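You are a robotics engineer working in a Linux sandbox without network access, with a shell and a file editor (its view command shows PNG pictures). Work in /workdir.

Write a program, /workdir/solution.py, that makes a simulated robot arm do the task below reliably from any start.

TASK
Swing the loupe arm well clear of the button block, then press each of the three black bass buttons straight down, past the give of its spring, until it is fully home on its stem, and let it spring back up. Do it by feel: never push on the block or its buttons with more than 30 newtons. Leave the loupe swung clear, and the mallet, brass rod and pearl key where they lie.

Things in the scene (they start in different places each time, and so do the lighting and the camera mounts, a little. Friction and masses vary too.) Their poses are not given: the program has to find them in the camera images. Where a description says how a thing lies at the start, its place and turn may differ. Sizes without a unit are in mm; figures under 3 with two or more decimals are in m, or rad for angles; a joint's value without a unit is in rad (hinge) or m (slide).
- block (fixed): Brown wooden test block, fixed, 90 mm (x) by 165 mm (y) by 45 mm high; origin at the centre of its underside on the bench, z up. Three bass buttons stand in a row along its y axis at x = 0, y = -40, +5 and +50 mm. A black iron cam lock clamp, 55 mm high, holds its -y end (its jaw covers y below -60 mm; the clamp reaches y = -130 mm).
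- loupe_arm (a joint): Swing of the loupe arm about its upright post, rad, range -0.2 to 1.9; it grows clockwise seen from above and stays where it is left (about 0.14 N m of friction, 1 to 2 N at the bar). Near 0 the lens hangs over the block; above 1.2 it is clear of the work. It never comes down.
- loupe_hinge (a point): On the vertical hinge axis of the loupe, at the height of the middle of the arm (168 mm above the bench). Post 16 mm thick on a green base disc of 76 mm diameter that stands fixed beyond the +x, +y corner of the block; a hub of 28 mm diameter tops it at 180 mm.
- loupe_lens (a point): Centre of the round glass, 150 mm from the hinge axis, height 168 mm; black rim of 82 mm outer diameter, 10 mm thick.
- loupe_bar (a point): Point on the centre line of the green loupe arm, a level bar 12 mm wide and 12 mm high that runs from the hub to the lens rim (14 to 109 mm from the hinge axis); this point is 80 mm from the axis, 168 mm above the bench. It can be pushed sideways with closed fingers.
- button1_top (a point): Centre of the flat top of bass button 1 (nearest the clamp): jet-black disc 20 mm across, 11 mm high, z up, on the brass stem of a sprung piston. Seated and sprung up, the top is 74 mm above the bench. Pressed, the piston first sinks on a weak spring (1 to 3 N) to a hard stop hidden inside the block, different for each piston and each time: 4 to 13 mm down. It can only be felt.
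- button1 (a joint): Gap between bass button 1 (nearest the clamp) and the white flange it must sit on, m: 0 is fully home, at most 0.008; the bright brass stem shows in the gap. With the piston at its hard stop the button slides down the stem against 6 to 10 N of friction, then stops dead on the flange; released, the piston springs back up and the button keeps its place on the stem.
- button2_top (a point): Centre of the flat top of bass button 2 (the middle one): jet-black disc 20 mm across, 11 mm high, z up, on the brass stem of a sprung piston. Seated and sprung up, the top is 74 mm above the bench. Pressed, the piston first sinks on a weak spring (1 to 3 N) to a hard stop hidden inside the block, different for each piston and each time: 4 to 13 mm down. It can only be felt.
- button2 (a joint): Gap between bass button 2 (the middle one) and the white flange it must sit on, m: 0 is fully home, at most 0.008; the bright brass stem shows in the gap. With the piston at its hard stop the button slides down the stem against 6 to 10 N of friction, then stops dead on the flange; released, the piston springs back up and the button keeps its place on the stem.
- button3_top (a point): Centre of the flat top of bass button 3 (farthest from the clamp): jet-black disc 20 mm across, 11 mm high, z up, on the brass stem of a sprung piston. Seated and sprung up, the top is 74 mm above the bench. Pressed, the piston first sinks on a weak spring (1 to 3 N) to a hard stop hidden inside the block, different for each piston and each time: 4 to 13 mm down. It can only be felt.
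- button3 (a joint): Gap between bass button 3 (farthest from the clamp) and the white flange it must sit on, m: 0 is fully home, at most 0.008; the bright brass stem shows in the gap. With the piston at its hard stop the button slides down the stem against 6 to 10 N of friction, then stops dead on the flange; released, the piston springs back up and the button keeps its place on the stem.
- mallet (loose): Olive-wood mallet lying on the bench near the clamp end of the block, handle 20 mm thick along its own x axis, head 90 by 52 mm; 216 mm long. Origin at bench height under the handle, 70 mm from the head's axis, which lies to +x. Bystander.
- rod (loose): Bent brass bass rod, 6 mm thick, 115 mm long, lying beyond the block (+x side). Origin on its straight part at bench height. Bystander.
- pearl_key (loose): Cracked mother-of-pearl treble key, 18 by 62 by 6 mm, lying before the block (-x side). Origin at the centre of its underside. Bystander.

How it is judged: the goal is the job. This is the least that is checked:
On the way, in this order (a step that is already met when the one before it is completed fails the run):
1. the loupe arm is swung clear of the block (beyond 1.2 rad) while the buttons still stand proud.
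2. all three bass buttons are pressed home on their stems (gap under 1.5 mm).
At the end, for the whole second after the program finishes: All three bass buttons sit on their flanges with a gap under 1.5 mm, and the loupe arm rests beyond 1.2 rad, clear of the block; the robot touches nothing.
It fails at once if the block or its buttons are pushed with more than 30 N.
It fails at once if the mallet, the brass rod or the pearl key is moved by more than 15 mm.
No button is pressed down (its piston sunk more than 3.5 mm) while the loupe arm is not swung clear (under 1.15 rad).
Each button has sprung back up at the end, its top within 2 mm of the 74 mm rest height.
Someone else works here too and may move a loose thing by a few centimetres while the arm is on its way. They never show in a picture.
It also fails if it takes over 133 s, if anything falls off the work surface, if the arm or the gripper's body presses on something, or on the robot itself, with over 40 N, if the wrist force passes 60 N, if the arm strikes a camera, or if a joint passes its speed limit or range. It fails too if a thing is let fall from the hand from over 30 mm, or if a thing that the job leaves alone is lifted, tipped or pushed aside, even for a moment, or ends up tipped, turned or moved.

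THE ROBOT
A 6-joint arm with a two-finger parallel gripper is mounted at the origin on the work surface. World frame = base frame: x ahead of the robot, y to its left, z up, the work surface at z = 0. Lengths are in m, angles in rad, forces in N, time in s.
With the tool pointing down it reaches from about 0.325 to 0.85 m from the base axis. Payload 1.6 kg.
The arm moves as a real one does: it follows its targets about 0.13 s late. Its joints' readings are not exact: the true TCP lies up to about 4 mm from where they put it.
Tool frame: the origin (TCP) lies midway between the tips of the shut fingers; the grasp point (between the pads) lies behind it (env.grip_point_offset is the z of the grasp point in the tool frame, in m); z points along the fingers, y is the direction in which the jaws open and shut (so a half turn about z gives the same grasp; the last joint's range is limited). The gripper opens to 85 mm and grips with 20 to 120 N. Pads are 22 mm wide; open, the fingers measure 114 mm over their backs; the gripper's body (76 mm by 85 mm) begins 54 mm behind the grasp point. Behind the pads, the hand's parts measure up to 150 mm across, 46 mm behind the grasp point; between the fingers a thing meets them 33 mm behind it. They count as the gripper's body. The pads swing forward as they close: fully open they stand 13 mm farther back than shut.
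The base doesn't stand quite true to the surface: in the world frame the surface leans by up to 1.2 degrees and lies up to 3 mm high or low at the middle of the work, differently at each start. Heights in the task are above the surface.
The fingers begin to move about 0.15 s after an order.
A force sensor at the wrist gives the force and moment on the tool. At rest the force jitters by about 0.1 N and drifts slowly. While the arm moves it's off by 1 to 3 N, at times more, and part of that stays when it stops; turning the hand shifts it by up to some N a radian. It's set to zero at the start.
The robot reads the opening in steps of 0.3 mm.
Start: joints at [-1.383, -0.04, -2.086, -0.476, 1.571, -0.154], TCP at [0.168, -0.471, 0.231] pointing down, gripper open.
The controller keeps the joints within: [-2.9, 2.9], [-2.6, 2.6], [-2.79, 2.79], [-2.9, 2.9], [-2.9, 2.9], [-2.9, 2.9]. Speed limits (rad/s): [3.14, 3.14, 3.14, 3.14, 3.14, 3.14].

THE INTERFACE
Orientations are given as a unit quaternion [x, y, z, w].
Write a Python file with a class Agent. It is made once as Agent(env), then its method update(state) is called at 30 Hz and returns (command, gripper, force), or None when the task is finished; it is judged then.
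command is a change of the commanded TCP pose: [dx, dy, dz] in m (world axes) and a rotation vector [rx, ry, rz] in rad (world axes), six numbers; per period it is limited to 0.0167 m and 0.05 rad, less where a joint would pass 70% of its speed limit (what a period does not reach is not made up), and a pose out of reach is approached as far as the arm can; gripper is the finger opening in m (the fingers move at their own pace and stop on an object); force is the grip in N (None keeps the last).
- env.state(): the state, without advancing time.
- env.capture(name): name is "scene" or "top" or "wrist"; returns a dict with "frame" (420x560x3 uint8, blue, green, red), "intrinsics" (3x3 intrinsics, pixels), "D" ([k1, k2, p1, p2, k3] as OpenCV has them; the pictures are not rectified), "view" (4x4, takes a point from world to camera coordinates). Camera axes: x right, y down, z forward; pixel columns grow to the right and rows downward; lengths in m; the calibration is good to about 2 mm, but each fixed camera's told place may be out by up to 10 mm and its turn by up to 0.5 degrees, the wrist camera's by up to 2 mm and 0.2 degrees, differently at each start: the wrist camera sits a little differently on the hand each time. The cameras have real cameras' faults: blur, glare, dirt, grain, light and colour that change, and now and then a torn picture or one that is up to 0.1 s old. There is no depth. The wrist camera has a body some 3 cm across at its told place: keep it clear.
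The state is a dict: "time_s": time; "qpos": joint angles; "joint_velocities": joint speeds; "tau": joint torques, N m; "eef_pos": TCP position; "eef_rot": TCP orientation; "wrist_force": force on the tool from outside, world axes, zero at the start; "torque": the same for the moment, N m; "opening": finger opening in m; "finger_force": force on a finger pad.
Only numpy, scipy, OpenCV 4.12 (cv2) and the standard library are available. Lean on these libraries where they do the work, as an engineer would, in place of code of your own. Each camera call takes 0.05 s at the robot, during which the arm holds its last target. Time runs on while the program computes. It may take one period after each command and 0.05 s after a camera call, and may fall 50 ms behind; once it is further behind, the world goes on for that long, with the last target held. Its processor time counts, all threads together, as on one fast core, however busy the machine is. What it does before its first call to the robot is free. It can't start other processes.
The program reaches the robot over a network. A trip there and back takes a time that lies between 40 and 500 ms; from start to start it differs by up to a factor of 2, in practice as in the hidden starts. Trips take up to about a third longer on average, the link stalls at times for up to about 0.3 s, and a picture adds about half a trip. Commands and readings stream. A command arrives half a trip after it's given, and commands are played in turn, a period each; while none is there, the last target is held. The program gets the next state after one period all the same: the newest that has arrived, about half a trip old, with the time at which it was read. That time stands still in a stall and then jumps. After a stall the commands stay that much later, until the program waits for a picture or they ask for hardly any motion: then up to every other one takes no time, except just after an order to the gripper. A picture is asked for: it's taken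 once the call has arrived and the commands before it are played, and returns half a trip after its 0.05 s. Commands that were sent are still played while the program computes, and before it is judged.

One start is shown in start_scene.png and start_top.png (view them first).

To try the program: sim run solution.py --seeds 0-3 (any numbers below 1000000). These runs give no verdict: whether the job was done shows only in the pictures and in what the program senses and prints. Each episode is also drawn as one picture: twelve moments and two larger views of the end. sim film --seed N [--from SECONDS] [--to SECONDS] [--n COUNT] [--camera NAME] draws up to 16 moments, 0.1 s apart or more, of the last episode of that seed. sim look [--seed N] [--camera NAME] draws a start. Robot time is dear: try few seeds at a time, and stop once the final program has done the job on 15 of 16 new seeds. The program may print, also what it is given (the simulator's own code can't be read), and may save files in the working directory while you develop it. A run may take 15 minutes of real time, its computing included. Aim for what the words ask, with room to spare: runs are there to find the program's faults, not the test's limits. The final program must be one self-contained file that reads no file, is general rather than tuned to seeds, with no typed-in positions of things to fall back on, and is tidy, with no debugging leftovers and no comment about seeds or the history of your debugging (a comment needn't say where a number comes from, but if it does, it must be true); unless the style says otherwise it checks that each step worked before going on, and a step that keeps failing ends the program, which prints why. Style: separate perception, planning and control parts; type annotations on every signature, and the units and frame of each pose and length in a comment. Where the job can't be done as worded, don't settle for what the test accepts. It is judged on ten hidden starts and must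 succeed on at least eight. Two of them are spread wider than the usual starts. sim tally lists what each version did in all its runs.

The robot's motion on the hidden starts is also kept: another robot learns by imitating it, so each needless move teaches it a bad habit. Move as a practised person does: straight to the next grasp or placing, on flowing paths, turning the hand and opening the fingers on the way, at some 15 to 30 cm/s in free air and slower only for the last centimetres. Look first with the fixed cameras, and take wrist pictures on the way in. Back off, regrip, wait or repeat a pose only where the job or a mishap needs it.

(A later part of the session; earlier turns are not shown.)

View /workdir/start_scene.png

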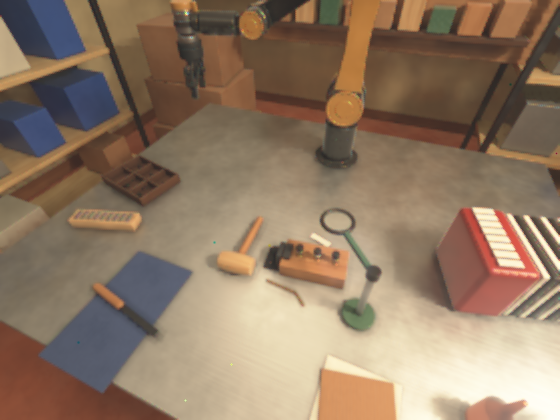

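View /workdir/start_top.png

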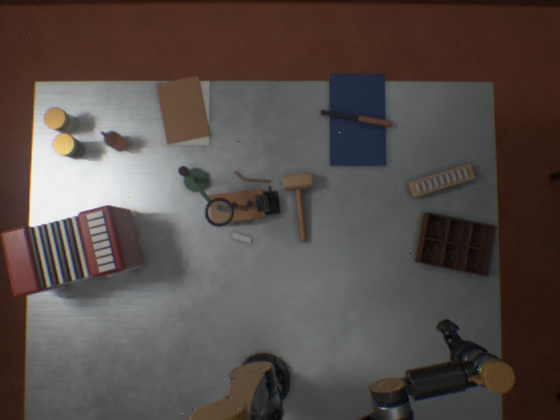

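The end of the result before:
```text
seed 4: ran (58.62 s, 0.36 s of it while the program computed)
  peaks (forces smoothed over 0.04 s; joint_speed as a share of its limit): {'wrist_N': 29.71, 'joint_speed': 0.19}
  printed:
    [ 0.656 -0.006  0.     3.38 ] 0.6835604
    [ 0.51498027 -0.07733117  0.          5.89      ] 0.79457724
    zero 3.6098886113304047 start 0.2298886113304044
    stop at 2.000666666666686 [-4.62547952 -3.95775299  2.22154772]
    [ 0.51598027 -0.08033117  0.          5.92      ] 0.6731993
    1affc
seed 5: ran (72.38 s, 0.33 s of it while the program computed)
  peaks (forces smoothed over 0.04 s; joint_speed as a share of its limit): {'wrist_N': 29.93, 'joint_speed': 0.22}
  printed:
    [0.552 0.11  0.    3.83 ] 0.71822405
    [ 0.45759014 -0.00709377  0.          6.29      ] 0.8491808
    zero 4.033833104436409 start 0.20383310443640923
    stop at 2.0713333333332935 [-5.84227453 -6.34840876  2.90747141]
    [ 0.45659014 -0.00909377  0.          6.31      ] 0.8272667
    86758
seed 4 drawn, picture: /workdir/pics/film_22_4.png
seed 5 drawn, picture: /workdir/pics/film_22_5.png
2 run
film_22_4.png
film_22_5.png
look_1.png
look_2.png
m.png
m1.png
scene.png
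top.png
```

```bash
cd /workdir; python3 -c "import matplotlib" ; cat > dev/a1.py <<'E'
import pickle,glob,cv2,numpy as np
np.set_printoptions(precision=2,suppress=True,linewidth=200)
rows=[]
for f in sorted(glob.glob('data/p_*.pkl')):
    log,pics=pickle.load(open(f,'rb'))
    rows.append(np.hstack([c['frame'] for n,c,_,_ in pics if n=='wrist']))
    print(f)
    for n,c,st,cmd in pics: print(n,st['time_s'],(st['eef_pos']-cmd)*1e3)
    for k,(tag,cmd,st) in enumerate(log):
        if (tag in('press0',) and k%10==0) or (tag=='hold0' and k%2==0) or (tag in('swing','to1','to0') and k%6==0): print(tag,'%.2f'%st['time_s'],cmd*1e3,st['eef_pos']*1e3,st['wrist_force'],'%.4f'%st['opening'])
cv2.imwrite('pics/m.png',np.vstack(rows))
E
python3 dev/a1.py
```

View /workdir/pics/m.png

View /workdir/pics/film_22_4.png

```text
data/p_1affc.pkl
top 0.4917 [-0.    0.    0.01]
scene 1.3167 [ 0.   -0.    0.01]
wrist 4.8417 [ 1.05 -0.9   1.68]
wrist 17.5917 [ 1.3  -0.96  1.64]
wrist 56.3667 [ 1.1  -0.77  1.38]
scene 57.0583 [ 0.85 -2.35  1.69]
swing 4.96 [579.83 -75.26 259.75] [580.91 -76.22 261.69] [ 1.66 -0.76  0.07] 0.0000
swing 5.15 [583.61 -70.95 246.  ] [580.87 -76.84 261.68] [ 1.7  -0.28 -0.08] 0.0000
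swing 5.35 [592.53 -60.78 211.84] [580.86 -77.09 261.69] [ 1.79 -0.87  0.07] 0.0000
swing 5.56 [596.18 -56.6  179.78] [581.19 -77.07 260.92] [ 1.75 -0.77 -0.14] 0.0000
swing 5.76 [595.18 -52.19 156.84] [586.33 -72.01 246.19] [ 2.67 -1.5   1.84] 0.0000
swing 5.95 [590.36 -35.78 153.  ] [593.99 -62.59 214.14] [ 1.36 -1.53 -0.92] 0.0000
swing 6.16 [585.32 -16.84 153.  ] [597.89 -55.98 180.86] [ 1.88 -1.42 -1.86] 0.0000
swing 6.36 [585.03   2.68 153.  ] [596.11 -52.55 159.16] [ 0.65 -1.43 -0.87] 0.0000
swing 6.55 [590.03  21.55 153.  ] [592.03 -37.78 154.58] [ 3.61 -3.37  3.05] -0.0000
swing 6.76 [599.93  38.38 153.  ] [586.74 -17.38 154.23] [ 3.58 -2.98 -0.65] -0.0000
swing 6.96 [611.14  50.13 153.  ] [585.97   2.24 154.29] [ 4.46 -5.41  0.37] -0.0000
swing 7.16 [613.72  52.32 153.  ] [591.38  20.9  155.01] [ 2.16 -6.   -1.13] -0.0000
to0 17.65 [590.22  20.68 156.03] [591.61  19.81 157.81] [ 1.95 -0.7   0.03] 0.0000
to0 17.86 [583.65  14.36 149.51] [591.56  19.74 157.84] [ 1.92 -0.68  0.08] 0.0000
to0 18.06 [567.13  -1.51 133.13] [591.55  19.7  157.86] [ 1.97 -0.64  0.16] 0.0000
to0 18.25 [549.74 -18.22 115.86] [591.19  19.38 157.52] [ 2.04 -0.96 -0.32] 0.0000
to0 18.45 [536.12 -31.31 100.2 ] [584.29  14.29 150.64] [ 1.18 -0.59  1.13] 0.0000
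to0 18.66 [533.74 -33.59  89.8 ] [567.53  -2.43 133.82] [0.8  0.03 0.07] 0.0000
to0 18.85 [533.74 -33.59  86.07] [551.12 -18.71 118.19] [ 1.88 -0.86 -1.46] 0.0000
press0 19.05 [533.74 -33.59  85.7 ] [538.12 -33.09 103.56] [ 1.2  -1.07 -0.36] 0.0000
press0 19.39 [533.74 -33.59  84.7 ] [534.94 -35.05  88.69] [ 1.51 -0.79  0.22] 0.0000
press0 19.72 [533.74 -33.59  83.7 ] [534.99 -34.95  87.3 ] [ 1.44 -0.85  0.11] 0.0000
press0 20.05 [533.74 -33.59  82.7 ] [534.93 -34.92  86.2 ] [ 1.88 -0.79  0.13] 0.0000
press0 20.38 [533.74 -33.59  81.7 ] [534.93 -34.91  85.19] [ 1.87 -0.72  0.05] 0.0000
press0 20.73 [533.74 -33.59  80.7 ] [534.92 -34.9   84.16] [ 1.66 -0.84  0.19] 0.0000
press0 21.05 [533.74 -33.59  79.7 ] [534.96 -34.82  83.24] [ 1.   -1.3   0.71] 0.0000
press0 21.39 [533.74 -33.59  78.7 ] [534.96 -34.8   82.2 ] [ 0.92 -1.49  1.14] 0.0000
press0 21.72 [533.74 -33.59  77.7 ] [534.95 -34.78  81.22] [ 0.84 -1.53  1.18] 0.0000
press0 22.05 [533.74 -33.59  76.7 ] [534.94 -34.77  80.21] [ 1.17 -1.4   1.56] 0.0000
press0 22.38 [533.74 -33.59  75.88] [534.94 -34.77  79.21] [ 1.6  -1.88  1.48] 0.0000
press0 22.73 [533.74 -33.59  75.48] [534.94 -34.77  78.18] [ 0.95 -1.99  1.7 ] 0.0000
press0 23.05 [533.74 -33.59  75.08] [534.93 -34.77  77.5 ] [ 0.98 -2.03  1.69] 0.0000
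press0 23.39 [533.74 -33.59  74.68] [534.95 -34.72  77.09] [ 1.05 -2.2   1.69] 0.0000
press0 23.72 [533.74 -33.59  74.28] [534.95 -34.72  76.71] [ 1.03 -2.19  1.8 ] 0.0000
press0 24.06 [533.74 -33.59  73.88] [534.96 -34.68  76.3 ] [ 1.12 -2.21  1.98] 0.0000
press0 24.39 [533.74 -33.59  73.48] [534.95 -34.67  75.89] [ 0.92 -2.33  1.74] 0.0000
press0 24.72 [533.74 -33.59  73.08] [534.95 -34.68  75.5 ] [ 1.14 -2.29  2.05] 0.0000
press0 25.06 [533.74 -33.59  72.68] [534.96 -34.68  75.1 ] [ 1.04 -2.51  1.85] 0.0000
press0 25.38 [533.74 -33.59  72.28] [534.95 -34.68  74.71] [ 0.98 -2.46  1.95] 0.0000
press0 25.72 [533.74 -33.59  71.88] [534.94 -34.68  74.29] [ 1.05 -2.45  1.92] 0.0000
press0 26.05 [533.74 -33.59  71.48] [534.94 -34.68  73.9 ] [ 1.02 -2.38  2.1 ] 0.0000
press0 26.39 [533.74 -33.59  71.08] [534.93 -34.68  73.47] [ 0.88 -2.44  1.94] 0.0000
press0 26.73 [533.74 -33.59  70.68] [534.94 -34.69  73.09] [ 0.86 -2.46  2.2 ] 0.0000
press0 27.05 [533.74 -33.59  70.28] [534.94 -34.68  72.7 ] [ 0.69 -2.39  2.22] 0.0000
press0 27.38 [533.74 -33.59  69.88] [534.94 -34.69  72.3 ] [ 0.8  -2.33  2.28] 0.0000
press0 27.73 [533.74 -33.59  69.48] [535.01 -34.71  72.04] [-1.56 -2.37  5.6 ] 0.0000
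press0 28.06 [533.74 -33.59  69.08] [535.06 -34.71  71.85] [-3.78 -1.81  8.11] 0.0000
press0 28.38 [533.74 -33.59  68.68] [535.06 -34.71  71.45] [-3.69 -2.04  8.13] 0.0000
press0 28.72 [533.74 -33.59  68.28] [535.06 -34.71  71.05] [-3.82 -2.4   8.21] 0.0000
press0 29.06 [533.74 -33.59  67.88] [535.06 -34.72  70.65] [-3.72 -2.28  8.14] 0.0000
press0 29.38 [533.74 -33.59  67.48] [535.05 -34.71  70.26] [-3.74 -2.16  8.11] 0.0000
press0 29.73 [533.74 -33.59  67.08] [535.05 -34.71  69.83] [-3.8  -2.23  7.92] 0.0000
press0 30.06 [533.74 -33.59  66.68] [535.05 -34.71  69.44] [-3.81 -2.35  7.9 ] 0.0000
press0 30.39 [533.74 -33.59  66.28] [535.05 -34.71  69.04] [-3.82 -2.16  7.67] 0.0000
press0 30.72 [533.74 -33.59  65.88] [535.04 -34.71  68.63] [-3.86 -2.11  7.87] 0.0000
press0 31.06 [533.74 -33.59  65.48] [535.04 -34.73  68.23] [-3.91 -2.02  7.71] 0.0000
press0 31.39 [533.74 -33.59  65.08] [535.03 -34.72  67.82] [-3.97 -2.3   7.76] 0.0000
press0 31.73 [533.74 -33.59  64.68] [535.04 -34.73  67.43] [-4.03 -2.24  7.76] 0.0000
press0 32.05 [533.74 -33.59  64.28] [535.02 -34.72  67.03] [-3.91 -2.51  7.9 ] 0.0000
press0 32.39 [533.74 -33.59  63.88] [535.07 -34.73  66.72] [-5.75 -2.31  9.96] 0.0000
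hold0 32.73 [533.74 -33.59  63.52] [535.15 -34.75  66.64] [-9.57 -1.59 14.79] 0.0000
hold0 32.78 [533.74 -33.59  63.52] [535.17 -34.75  66.63] [-10.4   -1.53  15.85] 0.0000
hold0 32.85 [533.74 -33.59  63.52] [535.2  -34.76  66.62] [-11.22  -1.35  16.72] 0.0000
hold0 32.92 [533.74 -33.59  63.52] [535.22 -34.77  66.61] [-12.03  -1.36  17.64] 0.0000
hold0 32.98 [533.74 -33.59  63.52] [535.24 -34.76  66.6 ] [-12.86  -1.16  18.72] 0.0000
hold0 33.05 [533.74 -33.59  63.52] [535.25 -34.77  66.58] [-13.5   -1.1   19.68] 0.0000
hold0 33.12 [533.74 -33.59  63.52] [535.27 -34.77  66.56] [-14.42  -0.84  20.75] 0.0000
hold0 33.18 [533.74 -33.59  63.52] [535.29 -34.77  66.55] [-15.1   -0.64  21.6 ] 0.0000
hold0 33.26 [533.74 -33.59  63.52] [535.3  -34.78  66.53] [-15.81  -0.66  22.52] 0.0000
hold0 33.32 [533.74 -33.59  63.52] [535.3  -34.77  66.53] [-15.77  -0.67  22.61] 0.0000
hold0 33.39 [533.74 -33.59  63.52] [535.31 -34.77  66.54] [-15.93  -0.67  22.55] 0.0000
hold0 33.45 [533.74 -33.59  63.52] [535.31 -34.78  66.54] [-15.93  -0.58  22.6 ] 0.0000
hold0 33.52 [533.74 -33.59  63.52] [535.3  -34.77  66.53] [-15.97  -0.61  22.57] 0.0000
to1 33.65 [533.74 -33.59  63.95] [535.31 -34.78  66.54] [-15.84  -0.55  22.5 ] 0.0000
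to1 33.85 [533.74 -33.59  73.72] [535.3  -34.77  66.52] [-15.88  -0.58  22.5 ] 0.0000
to1 34.06 [533.27 -34.84  91.95] [535.3  -34.78  66.54] [-15.87  -0.57  22.63] 0.0000
to1 34.25 [527.05 -51.21  99.8 ] [535.3  -34.77  66.55] [-15.51  -0.55  22.18] 0.0000
to1 34.45 [519.1  -72.12  97.77] [533.59 -34.32  71.88] [ 2.78 -1.73 -0.82] -0.0000
to1 34.65 [517.76 -75.66  89.76] [533.89 -34.5   90.19] [ 2.17 -0.73  0.42] 0.0000
to1 34.85 [517.76 -75.66  86.07] [530.55 -48.56 101.64] [ 1.76 -0.15 -0.88] 0.0000
data/p_86758.pkl
top 0.4167 [-0.01  0.01 -0.  ]
scene 1.1583 [-0.01  0.    0.01]
wrist 4.525 [-1.11 -1.46  1.49]
wrist 18.9 [-0.76 -0.69  1.67]
wrist 70.25 [-1.05 -2.08  1.15]
scene 70.8417 [-0.66 -1.66  1.65]
swing 3.88 [518.19  13.47 260.  ] [472.27 -47.07 257.13] [ 0.64 -1.77 -2.03] 0.0000
swing 4.72 [518.39  16.1  253.7 ] [517.4   11.9  261.61] [-0.95 -1.86  0.19] 0.0000
swing 4.92 [519.39  28.66 223.3 ] [517.5   11.85 261.65] [-0.96 -1.84  0.14] 0.0000
swing 5.12 [520.12  37.81 189.31] [518.11  11.96 261.7 ] [-0.68 -1.63  0.37] 0.0000
swing 5.33 [519.05  39.87 161.77] [519.22  18.02 247.5 ] [ 0.14 -1.51  0.31] 0.0000
swing 5.53 [509.78  50.49 153.07] [520.01  30.79 213.99] [-0.1  -1.5  -0.48] 0.0000
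swing 5.72 [496.39  65.06 153.  ] [520.26  36.5  181.77] [-0.1   0.11  0.52] 0.0000
swing 5.92 [486.23  81.96 153.  ] [516.37  40.42 159.65] [-1.39 -2.35 -0.21] 0.0000
swing 6.12 [481.08 101.   153.  ] [505.05  51.8  154.51] [ 0.55 -3.68  0.38] -0.0000
swing 6.33 [481.32 120.72 153.  ] [492.54  68.39 154.91] [ 0.75 -3.43  0.12] -0.0000
swing 6.53 [486.37 138.77 153.  ] [483.76  86.42 154.81] [ 2.71 -5.08 -0.79] -0.0000
swing 6.72 [489.41 145.64 153.  ] [479.66 104.84 154.71] [ 0.27 -5.46  2.11] -0.0000
to0 18.93 [486.01 111.8  156.13] [485.26 111.22 157.82] [-0.96 -1.78  0.  ] 0.0000
to0 19.13 [483.49 105.99 151.53] [485.24 111.16 157.77] [-1.07 -1.8   0.04] 0.0000
to0 19.33 [474.95  86.29 135.94] [485.33 110.87 157.78] [-1.15 -1.84  0.09] 0.0000
to0 19.53 [465.46  64.41 118.62] [485.04 109.83 157.2 ] [-0.62 -1.66 -0.22] 0.0000
to0 19.73 [457.28  45.58 102.35] [480.46  98.24 149.31] [-0.72 -0.96  0.61] 0.0000
to0 19.93 [455.25  40.9   91.13] [471.33  77.3  132.55] [ 0.49 -2.62 -0.23] 0.0000
to0 20.13 [455.25  40.89  86.21] [461.99  55.69 115.31] [-1.12 -3.   -0.2 ] 0.0000
press0 20.53 [455.25  40.89  85.2 ] [454.66  38.66  90.93] [-1.07 -2.14  0.  ] 0.0000
press0 20.87 [455.25  40.89  84.2 ] [454.7   39.96  87.6 ] [-0.86 -1.98  0.34] 0.0000
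press0 21.20 [455.25  40.89  83.2 ] [454.64  39.38  86.51] [-0.77 -2.2   0.51] 0.0000
press0 21.53 [455.25  40.89  82.2 ] [454.63  39.25  85.48] [-0.96 -1.91  0.2 ] 0.0000
press0 21.87 [455.25  40.89  81.2 ] [454.62  39.24  84.47] [-0.7  -1.82  0.04] 0.0000
press0 22.20 [455.25  40.89  80.2 ] [454.62  39.24  83.48] [-0.66 -1.82  0.11] 0.0000
press0 22.53 [455.25  40.89  79.2 ] [454.62  39.24  82.48] [-1.   -2.06  0.06] 0.0000
press0 22.87 [455.25  40.89  78.2 ] [454.62  39.24  81.47] [-1.09 -1.85  0.1 ] 0.0000
press0 23.21 [455.25  40.89  77.2 ] [454.63  39.23  80.46] [-1.24 -1.71  0.13] 0.0000
press0 23.53 [455.25  40.89  76.2 ] [454.65  39.25  79.51] [-1.66 -1.38  0.73] 0.0000
press0 23.87 [455.25  40.89  75.68] [454.65  39.24  78.5 ] [-1.61 -1.53  0.82] 0.0000
press0 24.20 [455.25  40.89  75.28] [454.64  39.25  77.63] [-1.63 -1.53  0.99] 0.0000
press0 24.53 [455.25  40.89  74.88] [454.64  39.26  77.21] [-1.53 -1.49  0.96] 0.0000
press0 24.87 [455.25  40.89  74.48] [454.64  39.26  76.82] [-1.26 -1.53  0.99] 0.0000
press0 25.20 [455.25  40.89  74.08] [454.65  39.26  76.43] [-1.08 -1.37  1.08] 0.0000
press0 25.53 [455.25  40.89  73.68] [454.64  39.27  76.02] [-1.25 -1.17  1.06] 0.0000
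press0 25.87 [455.25  40.89  73.28] [454.64  39.27  75.61] [-1.12 -1.07  1.28] 0.0000
press0 26.20 [455.25  40.89  72.88] [454.64  39.26  75.21] [-1.07 -0.81  1.35] 0.0000
press0 26.53 [455.25  40.89  72.48] [454.65  39.26  74.82] [-0.91 -0.71  1.27] 0.0000
press0 26.87 [455.25  40.89  72.08] [454.64  39.27  74.42] [-0.85 -0.51  1.37] 0.0000
press0 27.20 [455.25  40.89  71.68] [454.64  39.25  74.01] [-0.92 -0.3   1.54] 0.0000
press0 27.53 [455.25  40.89  71.28] [454.64  39.27  73.61] [-0.88 -0.24  1.51] 0.0000
press0 27.87 [455.25  40.89  70.88] [454.63  39.26  73.22] [-0.91 -0.22  1.4 ] 0.0000
press0 28.20 [455.25  40.89  70.48] [454.63  39.27  72.8 ] [-0.81 -0.1   1.57] 0.0000
press0 28.54 [455.25  40.89  70.08] [454.64  39.27  72.4 ] [-0.83  0.    1.64] 0.0000
press0 28.87 [455.25  40.89  69.68] [454.63  39.26  72.01] [-0.78  0.05  1.79] 0.0000
press0 29.20 [455.25  40.89  69.28] [454.64  39.26  71.61] [-0.73  0.04  1.77] 0.0000
press0 29.53 [455.25  40.89  68.88] [454.63  39.26  71.21] [-0.58  0.14  1.7 ] 0.0000
press0 29.87 [455.25  40.89  68.48] [454.63  39.25  70.82] [-0.98  0.16  1.94] 0.0000
press0 30.20 [455.25  40.89  68.08] [454.62  39.26  70.4 ] [-0.83  0.34  2.06] 0.0000
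press0 30.53 [455.25  40.89  67.68] [454.64  39.25  70.02] [-0.58  0.3   2.14] 0.0000
press0 30.87 [455.25  40.89  67.28] [454.63  39.26  69.61] [-0.66  0.48  2.31] 0.0000
press0 31.20 [455.25  40.89  66.88] [454.63  39.26  69.21] [-0.57  0.33  2.07] 0.0000
press0 31.53 [455.25  40.89  66.48] [454.63  39.27  68.81] [-0.53  0.41  2.38] 0.0000
press0 31.87 [455.25  40.89  66.08] [454.63  39.26  68.41] [-0.67  0.52  2.26] 0.0000
press0 32.20 [455.25  40.89  65.68] [454.63  39.26  68.01] [-0.55  0.55  2.26] 0.0000
press0 32.53 [455.25  40.89  65.28] [454.76  39.28  67.87] [-4.49  1.08  8.19] 0.0000
press0 32.87 [455.25  40.89  64.88] [454.76  39.28  67.5 ] [-4.41  1.02  7.94] 0.0000
press0 33.21 [455.25  40.89  64.48] [454.76  39.28  67.09] [-4.39  1.2   8.01] 0.0000
press0 33.53 [455.25  40.89  64.08] [454.75  39.28  66.69] [-4.41  1.3   7.94] 0.0000
press0 33.86 [455.25  40.89  63.68] [454.76  39.29  66.31] [-4.44  1.38  7.92] 0.0000
press0 34.21 [455.25  40.89  63.28] [454.76  39.29  65.89] [-4.33  1.62  8.01] 0.0000
press0 34.53 [455.25  40.89  62.88] [454.77  39.28  65.51] [-4.25  1.75  8.05] 0.0000
press0 34.87 [455.25  40.89  62.48] [454.76  39.29  65.1 ] [-4.39  1.77  7.96] 0.0000
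press0 35.20 [455.25  40.89  62.08] [454.77  39.29  64.71] [-4.34  1.97  7.84] 0.0000
press0 35.53 [455.25  40.89  61.68] [454.76  39.3   64.31] [-4.27  2.15  7.97] 0.0000
press0 35.87 [455.25  40.89  61.28] [454.77  39.29  63.92] [-4.31  2.15  8.01] 0.0000
press0 36.19 [455.25  40.89  60.88] [454.8   39.3   63.57] [-5.34  2.37  9.57] 0.0000
hold0 36.40 [455.25  40.89  60.68] [454.87  39.3   63.51] [-8.14  2.59 13.49] 0.0000
hold0 36.47 [455.25  40.89  60.68] [454.89  39.3   63.49] [-9.07  2.66 14.74] 0.0000
hold0 36.53 [455.25  40.89  60.68] [454.91  39.3   63.47] [-10.04   2.68  16.04] 0.0000
hold0 36.60 [455.25  40.89  60.68] [454.93  39.3   63.45] [-10.9    2.6   17.25] 0.0000
hold0 36.67 [455.25  40.89  60.68] [454.95  39.3   63.44] [-11.75   2.7   18.34] 0.0000
hold0 36.73 [455.25  40.89  60.68] [454.98  39.29  63.42] [-12.69   2.75  19.76] 0.0000
hold0 36.80 [455.25  40.89  60.68] [454.99  39.29  63.4 ] [-13.65   2.62  20.91] 0.0000
hold0 36.88 [455.25  40.89  60.68] [455.02  39.29  63.39] [-14.41   2.77  21.83] 0.0000
hold0 36.93 [455.25  40.89  60.68] [455.02  39.29  63.38] [-14.6    2.85  22.14] 0.0000
hold0 37.00 [455.25  40.89  60.68] [455.03  39.29  63.39] [-14.74   2.77  22.11] 0.0000
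hold0 37.08 [455.25  40.89  60.68] [455.02  39.29  63.39] [-14.55   2.76  22.04] 0.0000
hold0 37.13 [455.25  40.89  60.68] [455.02  39.29  63.38] [-14.67   2.74  22.05] 0.0000
hold0 37.20 [455.25  40.89  60.68] [455.02  39.28  63.38] [-14.67   2.82  22.14] 0.0000
to1 37.33 [455.25  40.89  61.1 ] [455.01  39.29  63.38] [-14.57   2.73  22.13] 0.0000
to1 37.53 [455.25  40.89  70.84] [455.02  39.29  63.38] [-14.62   2.78  22.16] 0.0000
to1 37.73 [455.27  40.31  89.49] [455.02  39.29  63.38] [-14.61   2.66  22.17] 0.0000
to1 37.93 [455.65  26.14  99.51] [453.8   39.03  63.96] [ 1.45 -0.8   1.3 ] 0.0000
to1 38.13 [456.29   1.93  98.59] [453.11  38.78  77.03] [-1.32 -2.67  0.39] 0.0000
to1 38.33 [456.46  -4.08  91.07] [453.33  35.16  93.69] [ 0.66 -1.73 -0.67] 0.0000
to1 38.53 [456.46  -4.1   86.21] [454.68  14.98 100.3 ] [-2.11 -3.46 -0.47] 0.0000
Traceback (most recent call last):
  File "<string>", line 1, in <module>
    import matplotlib
ModuleNotFoundError: No module named 'matplotlib'
```

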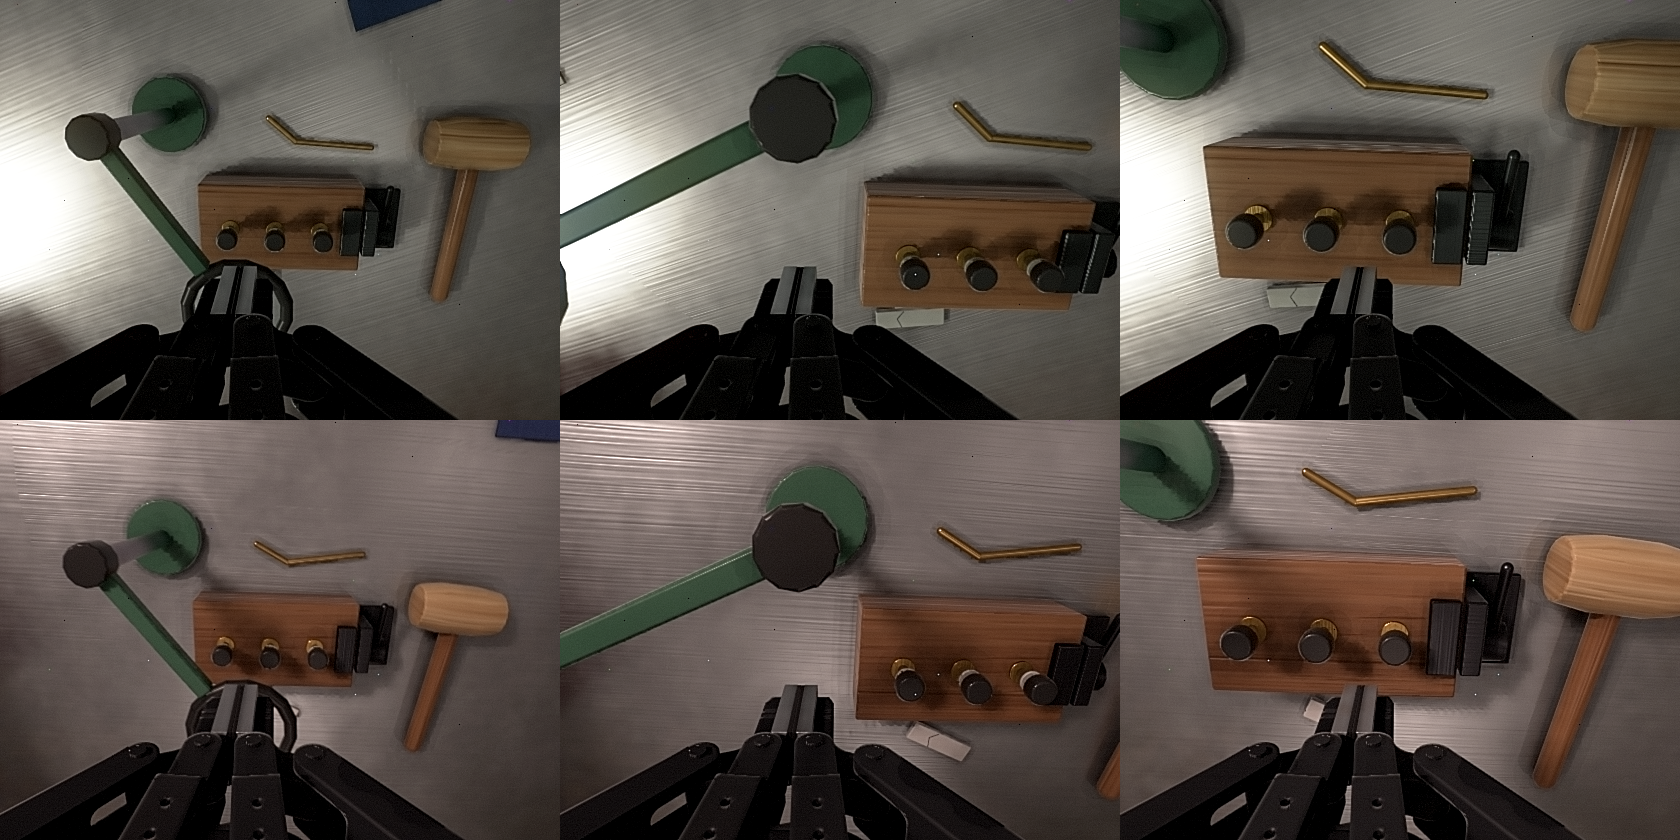

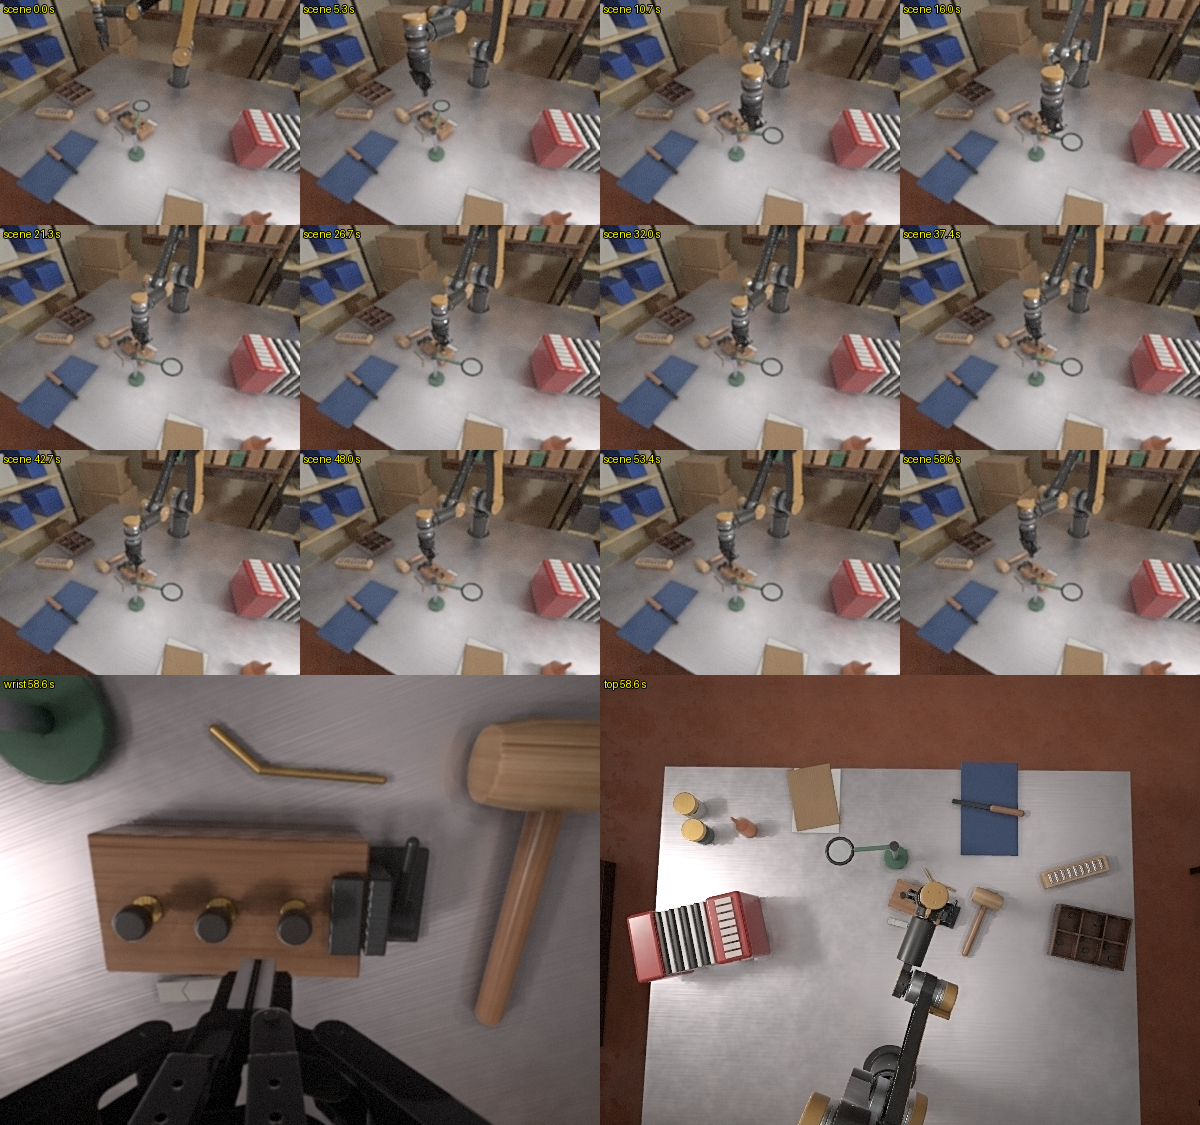

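```bash
cd /workdir; cat > dev/a2.py <<'E'
import pickle,glob,cv2,numpy as np
np.set_printoptions(precision=2,suppress=True,linewidth=220)
for f in sorted(glob.glob('data/p_*.pkl')):
    log,pics=pickle.load(open(f,'rb'))
    tag=np.array([l[0] for l in log]);C=np.array([l[1] for l in log]);P=np.array([l[2]['eef_pos'] for l in log]);F=np.array([l[2]['wrist_force'] for l in log]);T=np.array([l[2]['time_s'] for l in log])
    dT=np.diff(T);print(f,'still',np.flatnonzero(dT<1e-4),'jumps',[(int(i),round(dT[i],2)) for i in np.flatnonzero(dT>.06)])
    off=pics[3][2]['eef_pos']-pics[3][3]
    lag={}
    for k in range(40,len(log)):
        d=np.linalg.norm(C[k-40:k+1]+off-P[k],axis=1);j=d.argmin()
        if np.linalg.norm(P[k]-P[k-1])>.001: lag.setdefault(str(tag[k]),[]).append(int(40-j))
    for t,l in lag.items(): print(t,l)
    for i in range(3):
        m=np.flatnonzero((tag=='press%d'%i)|(tag=='hold%d'%i));f0=F[m[30:40]].mean(0);z=P[m,2]*1e3;fz=F[m,2]-f0[2]
        z0=z[30:][np.argmax(fz[30:]>.55)];z1=z[np.argmax(fz>4.5)];print('tare',f0,'touch %.1f hard %.1f home %.1f gap %.1f seat %.1f'%(z0,z1,z[-1],z1-z[-1],z0-z1+z[-1]),'plateau',np.median(F[m][(fz>4.5)&(fz<12)]-f0,axis=0),'peak',F[m[-1]]-f0)
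E
python3 dev/a2.py
python3 - <<'E'
import pickle,glob,cv2,numpy as np
d=pickle.load(open(glob.glob('/workdir/data/g1_*')[0],'rb'))
cv2.imwrite('/workdir/pics/m.png',np.hstack([cv2.resize(d[n][0]['frame'],None,fx=1.7,fy=1.7) for n in('top','scene')]))
r=[]
for f in sorted(glob.glob('/workdir/data/p_*.pkl')):
    log,pics=pickle.load(open(f,'rb'))
    r.append(np.hstack([cv2.resize(pics[3][1]['frame'][160:330,290:560],None,fx=3.4,fy=3.4,interpolation=cv2.INTER_CUBIC),cv2.resize(pics[4][1]['frame'][120:290,70:340],None,fx=3.4,fy=3.4,interpolation=cv2.INTER_CUBIC)]))
cv2.imwrite('/workdir/pics/m1.png',np.vstack(r))
E
```

View /workdir/pics/m.png

View /workdir/pics/m1.png

```text
data/p_1affc.pkl still [925] jumps [(0, np.float64(1.48)), (76, np.float64(0.96)), (436, np.float64(0.73)), (926, np.float64(0.07))]
fly [18, 18, 18, 18, 18, 18, 18, 18, 18, 18, 18, 18, 18, 18, 18, 18, 18, 18, 18, 18, 18, 18, 18, 18, 18, 18, 18, 18, 18, 18, 18, 18, 18, 18, 18, 18]
swing [18, 4, 18, 18, 18, 18, 18, 18, 18, 18, 18, 18, 18, 18, 18, 18, 18, 18, 18, 18, 18, 18, 18, 18, 18, 18, 18, 18, 18, 18, 18, 18, 18, 18, 18, 18, 18, 18, 18, 18, 18, 18, 18, 18, 18, 18, 18, 18, 18, 18]
stop [18, 18, 18, 18, 18, 18, 18, 18, 18, 18, 18, 19, 19]
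away [18, 19, 19]
to0 [18, 0, 17, 18, 18, 18, 18, 18, 18, 18, 18, 18, 18, 18, 18, 18, 18, 18, 18, 18, 18, 18]
press0 [18, 18, 18, 18, 18, 18, 19, 18, 19, 19]
to1 [19, 19, 19, 19, 19, 19, 19, 19, 19, 19, 19, 19, 19, 19, 19, 19, 19, 19]
press1 [19, 18, 18, 18, 19, 19, 19, 19, 20, 19, 19]
to2 [18, 18, 19, 18, 18, 18, 18, 18, 19, 19, 19, 18, 19, 18, 18, 18, 18]
press2 [18, 17, 18, 18, 18, 18, 18, 19, 19, 19, 19]
up [19, 19, 18, 19, 19, 18]
tare [ 1.78 -0.71  0.18] touch 83.9 hard 72.1 home 66.5 gap 5.5 seat 78.4 plateau [-5.62 -1.51  7.76] peak [-17.75   0.1   22.38]
tare [ 1.73 -0.78 -0.02] touch 84.1 hard 77.1 home 71.6 gap 5.5 seat 78.6 plateau [-6.97  0.46  8.98] peak [-18.21   2.97  23.22]
tare [ 1.79 -1.03  0.  ] touch 84.2 hard 79.9 home 74.5 gap 5.5 seat 78.7 plateau [-5.16  0.86  6.86] peak [-16.32   4.29  21.4 ]
data/p_86758.pkl still [  72   73 1569 1570 1571 1572] jumps [(0, np.float64(1.32)), (74, np.float64(0.1)), (78, np.float64(0.67)), (491, np.float64(0.64)), (1573, np.float64(0.16))]
fly [16, 16, 16, 16, 16, 16, 16, 16, 16, 16, 16, 16, 16, 16, 16, 16, 16, 16, 16, 16, 16, 16, 16, 16, 16, 16, 16, 16, 16, 16, 16, 16, 16, 16, 16, 16]
swing [16, 6, 17, 16, 16, 16, 16, 16, 16, 16, 16, 16, 16, 16, 16, 16, 16, 16, 16, 16, 16, 17, 16, 17, 17, 17, 17, 17, 17, 17, 17, 17, 17, 17, 17, 16, 16, 16, 17, 16, 16, 16, 16, 16, 16, 16, 16, 16, 17, 16, 16, 16]
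stop [17, 16, 16, 16, 16, 16, 17, 17, 17, 17, 17]
away [17, 16, 16, 16, 16]
to0 [16, 4, 15, 15, 15, 16, 16, 16, 16, 16, 16, 16, 16, 16, 16, 16, 16, 16, 16, 16, 16, 16, 16, 16]
press0 [16, 16, 16, 16, 16, 16, 16, 17, 17, 17]
to1 [17, 17, 16, 16, 16, 17, 17, 17, 17, 17, 17, 16, 16, 16, 15, 15, 16, 16, 16, 16, 16, 16]
press1 [15, 16, 16, 16, 16, 17, 17, 16]
to2 [17, 17, 16, 16, 16, 17, 17, 17, 17, 16, 16, 16, 15, 16, 16, 16, 16, 16, 16, 16]
press2 [15, 15, 16, 16, 16, 17, 17, 17, 17]
up [17, 17, 17, 16, 17, 17, 17, 17, 17, 17, 17, 17, 17]
tare [-0.79 -1.89  0.35] touch 79.7 hard 67.9 home 63.4 gap 4.5 seat 75.2 plateau [-3.57  3.57  7.61] peak [-13.89   4.71  21.79]
tare [-1.25 -1.77  0.21] touch 81.9 hard 76.7 home 69.9 gap 6.8 seat 75.1 plateau [-5.25  2.48  8.79] peak [-15.75   4.45  23.04]
tare [-1.36 -1.96 -0.05] touch 81.1 hard 69.8 home 63.7 gap 6.2 seat 74.9 plateau [-2.72  4.12  7.24] peak [-15.17   7.73  24.98]
```

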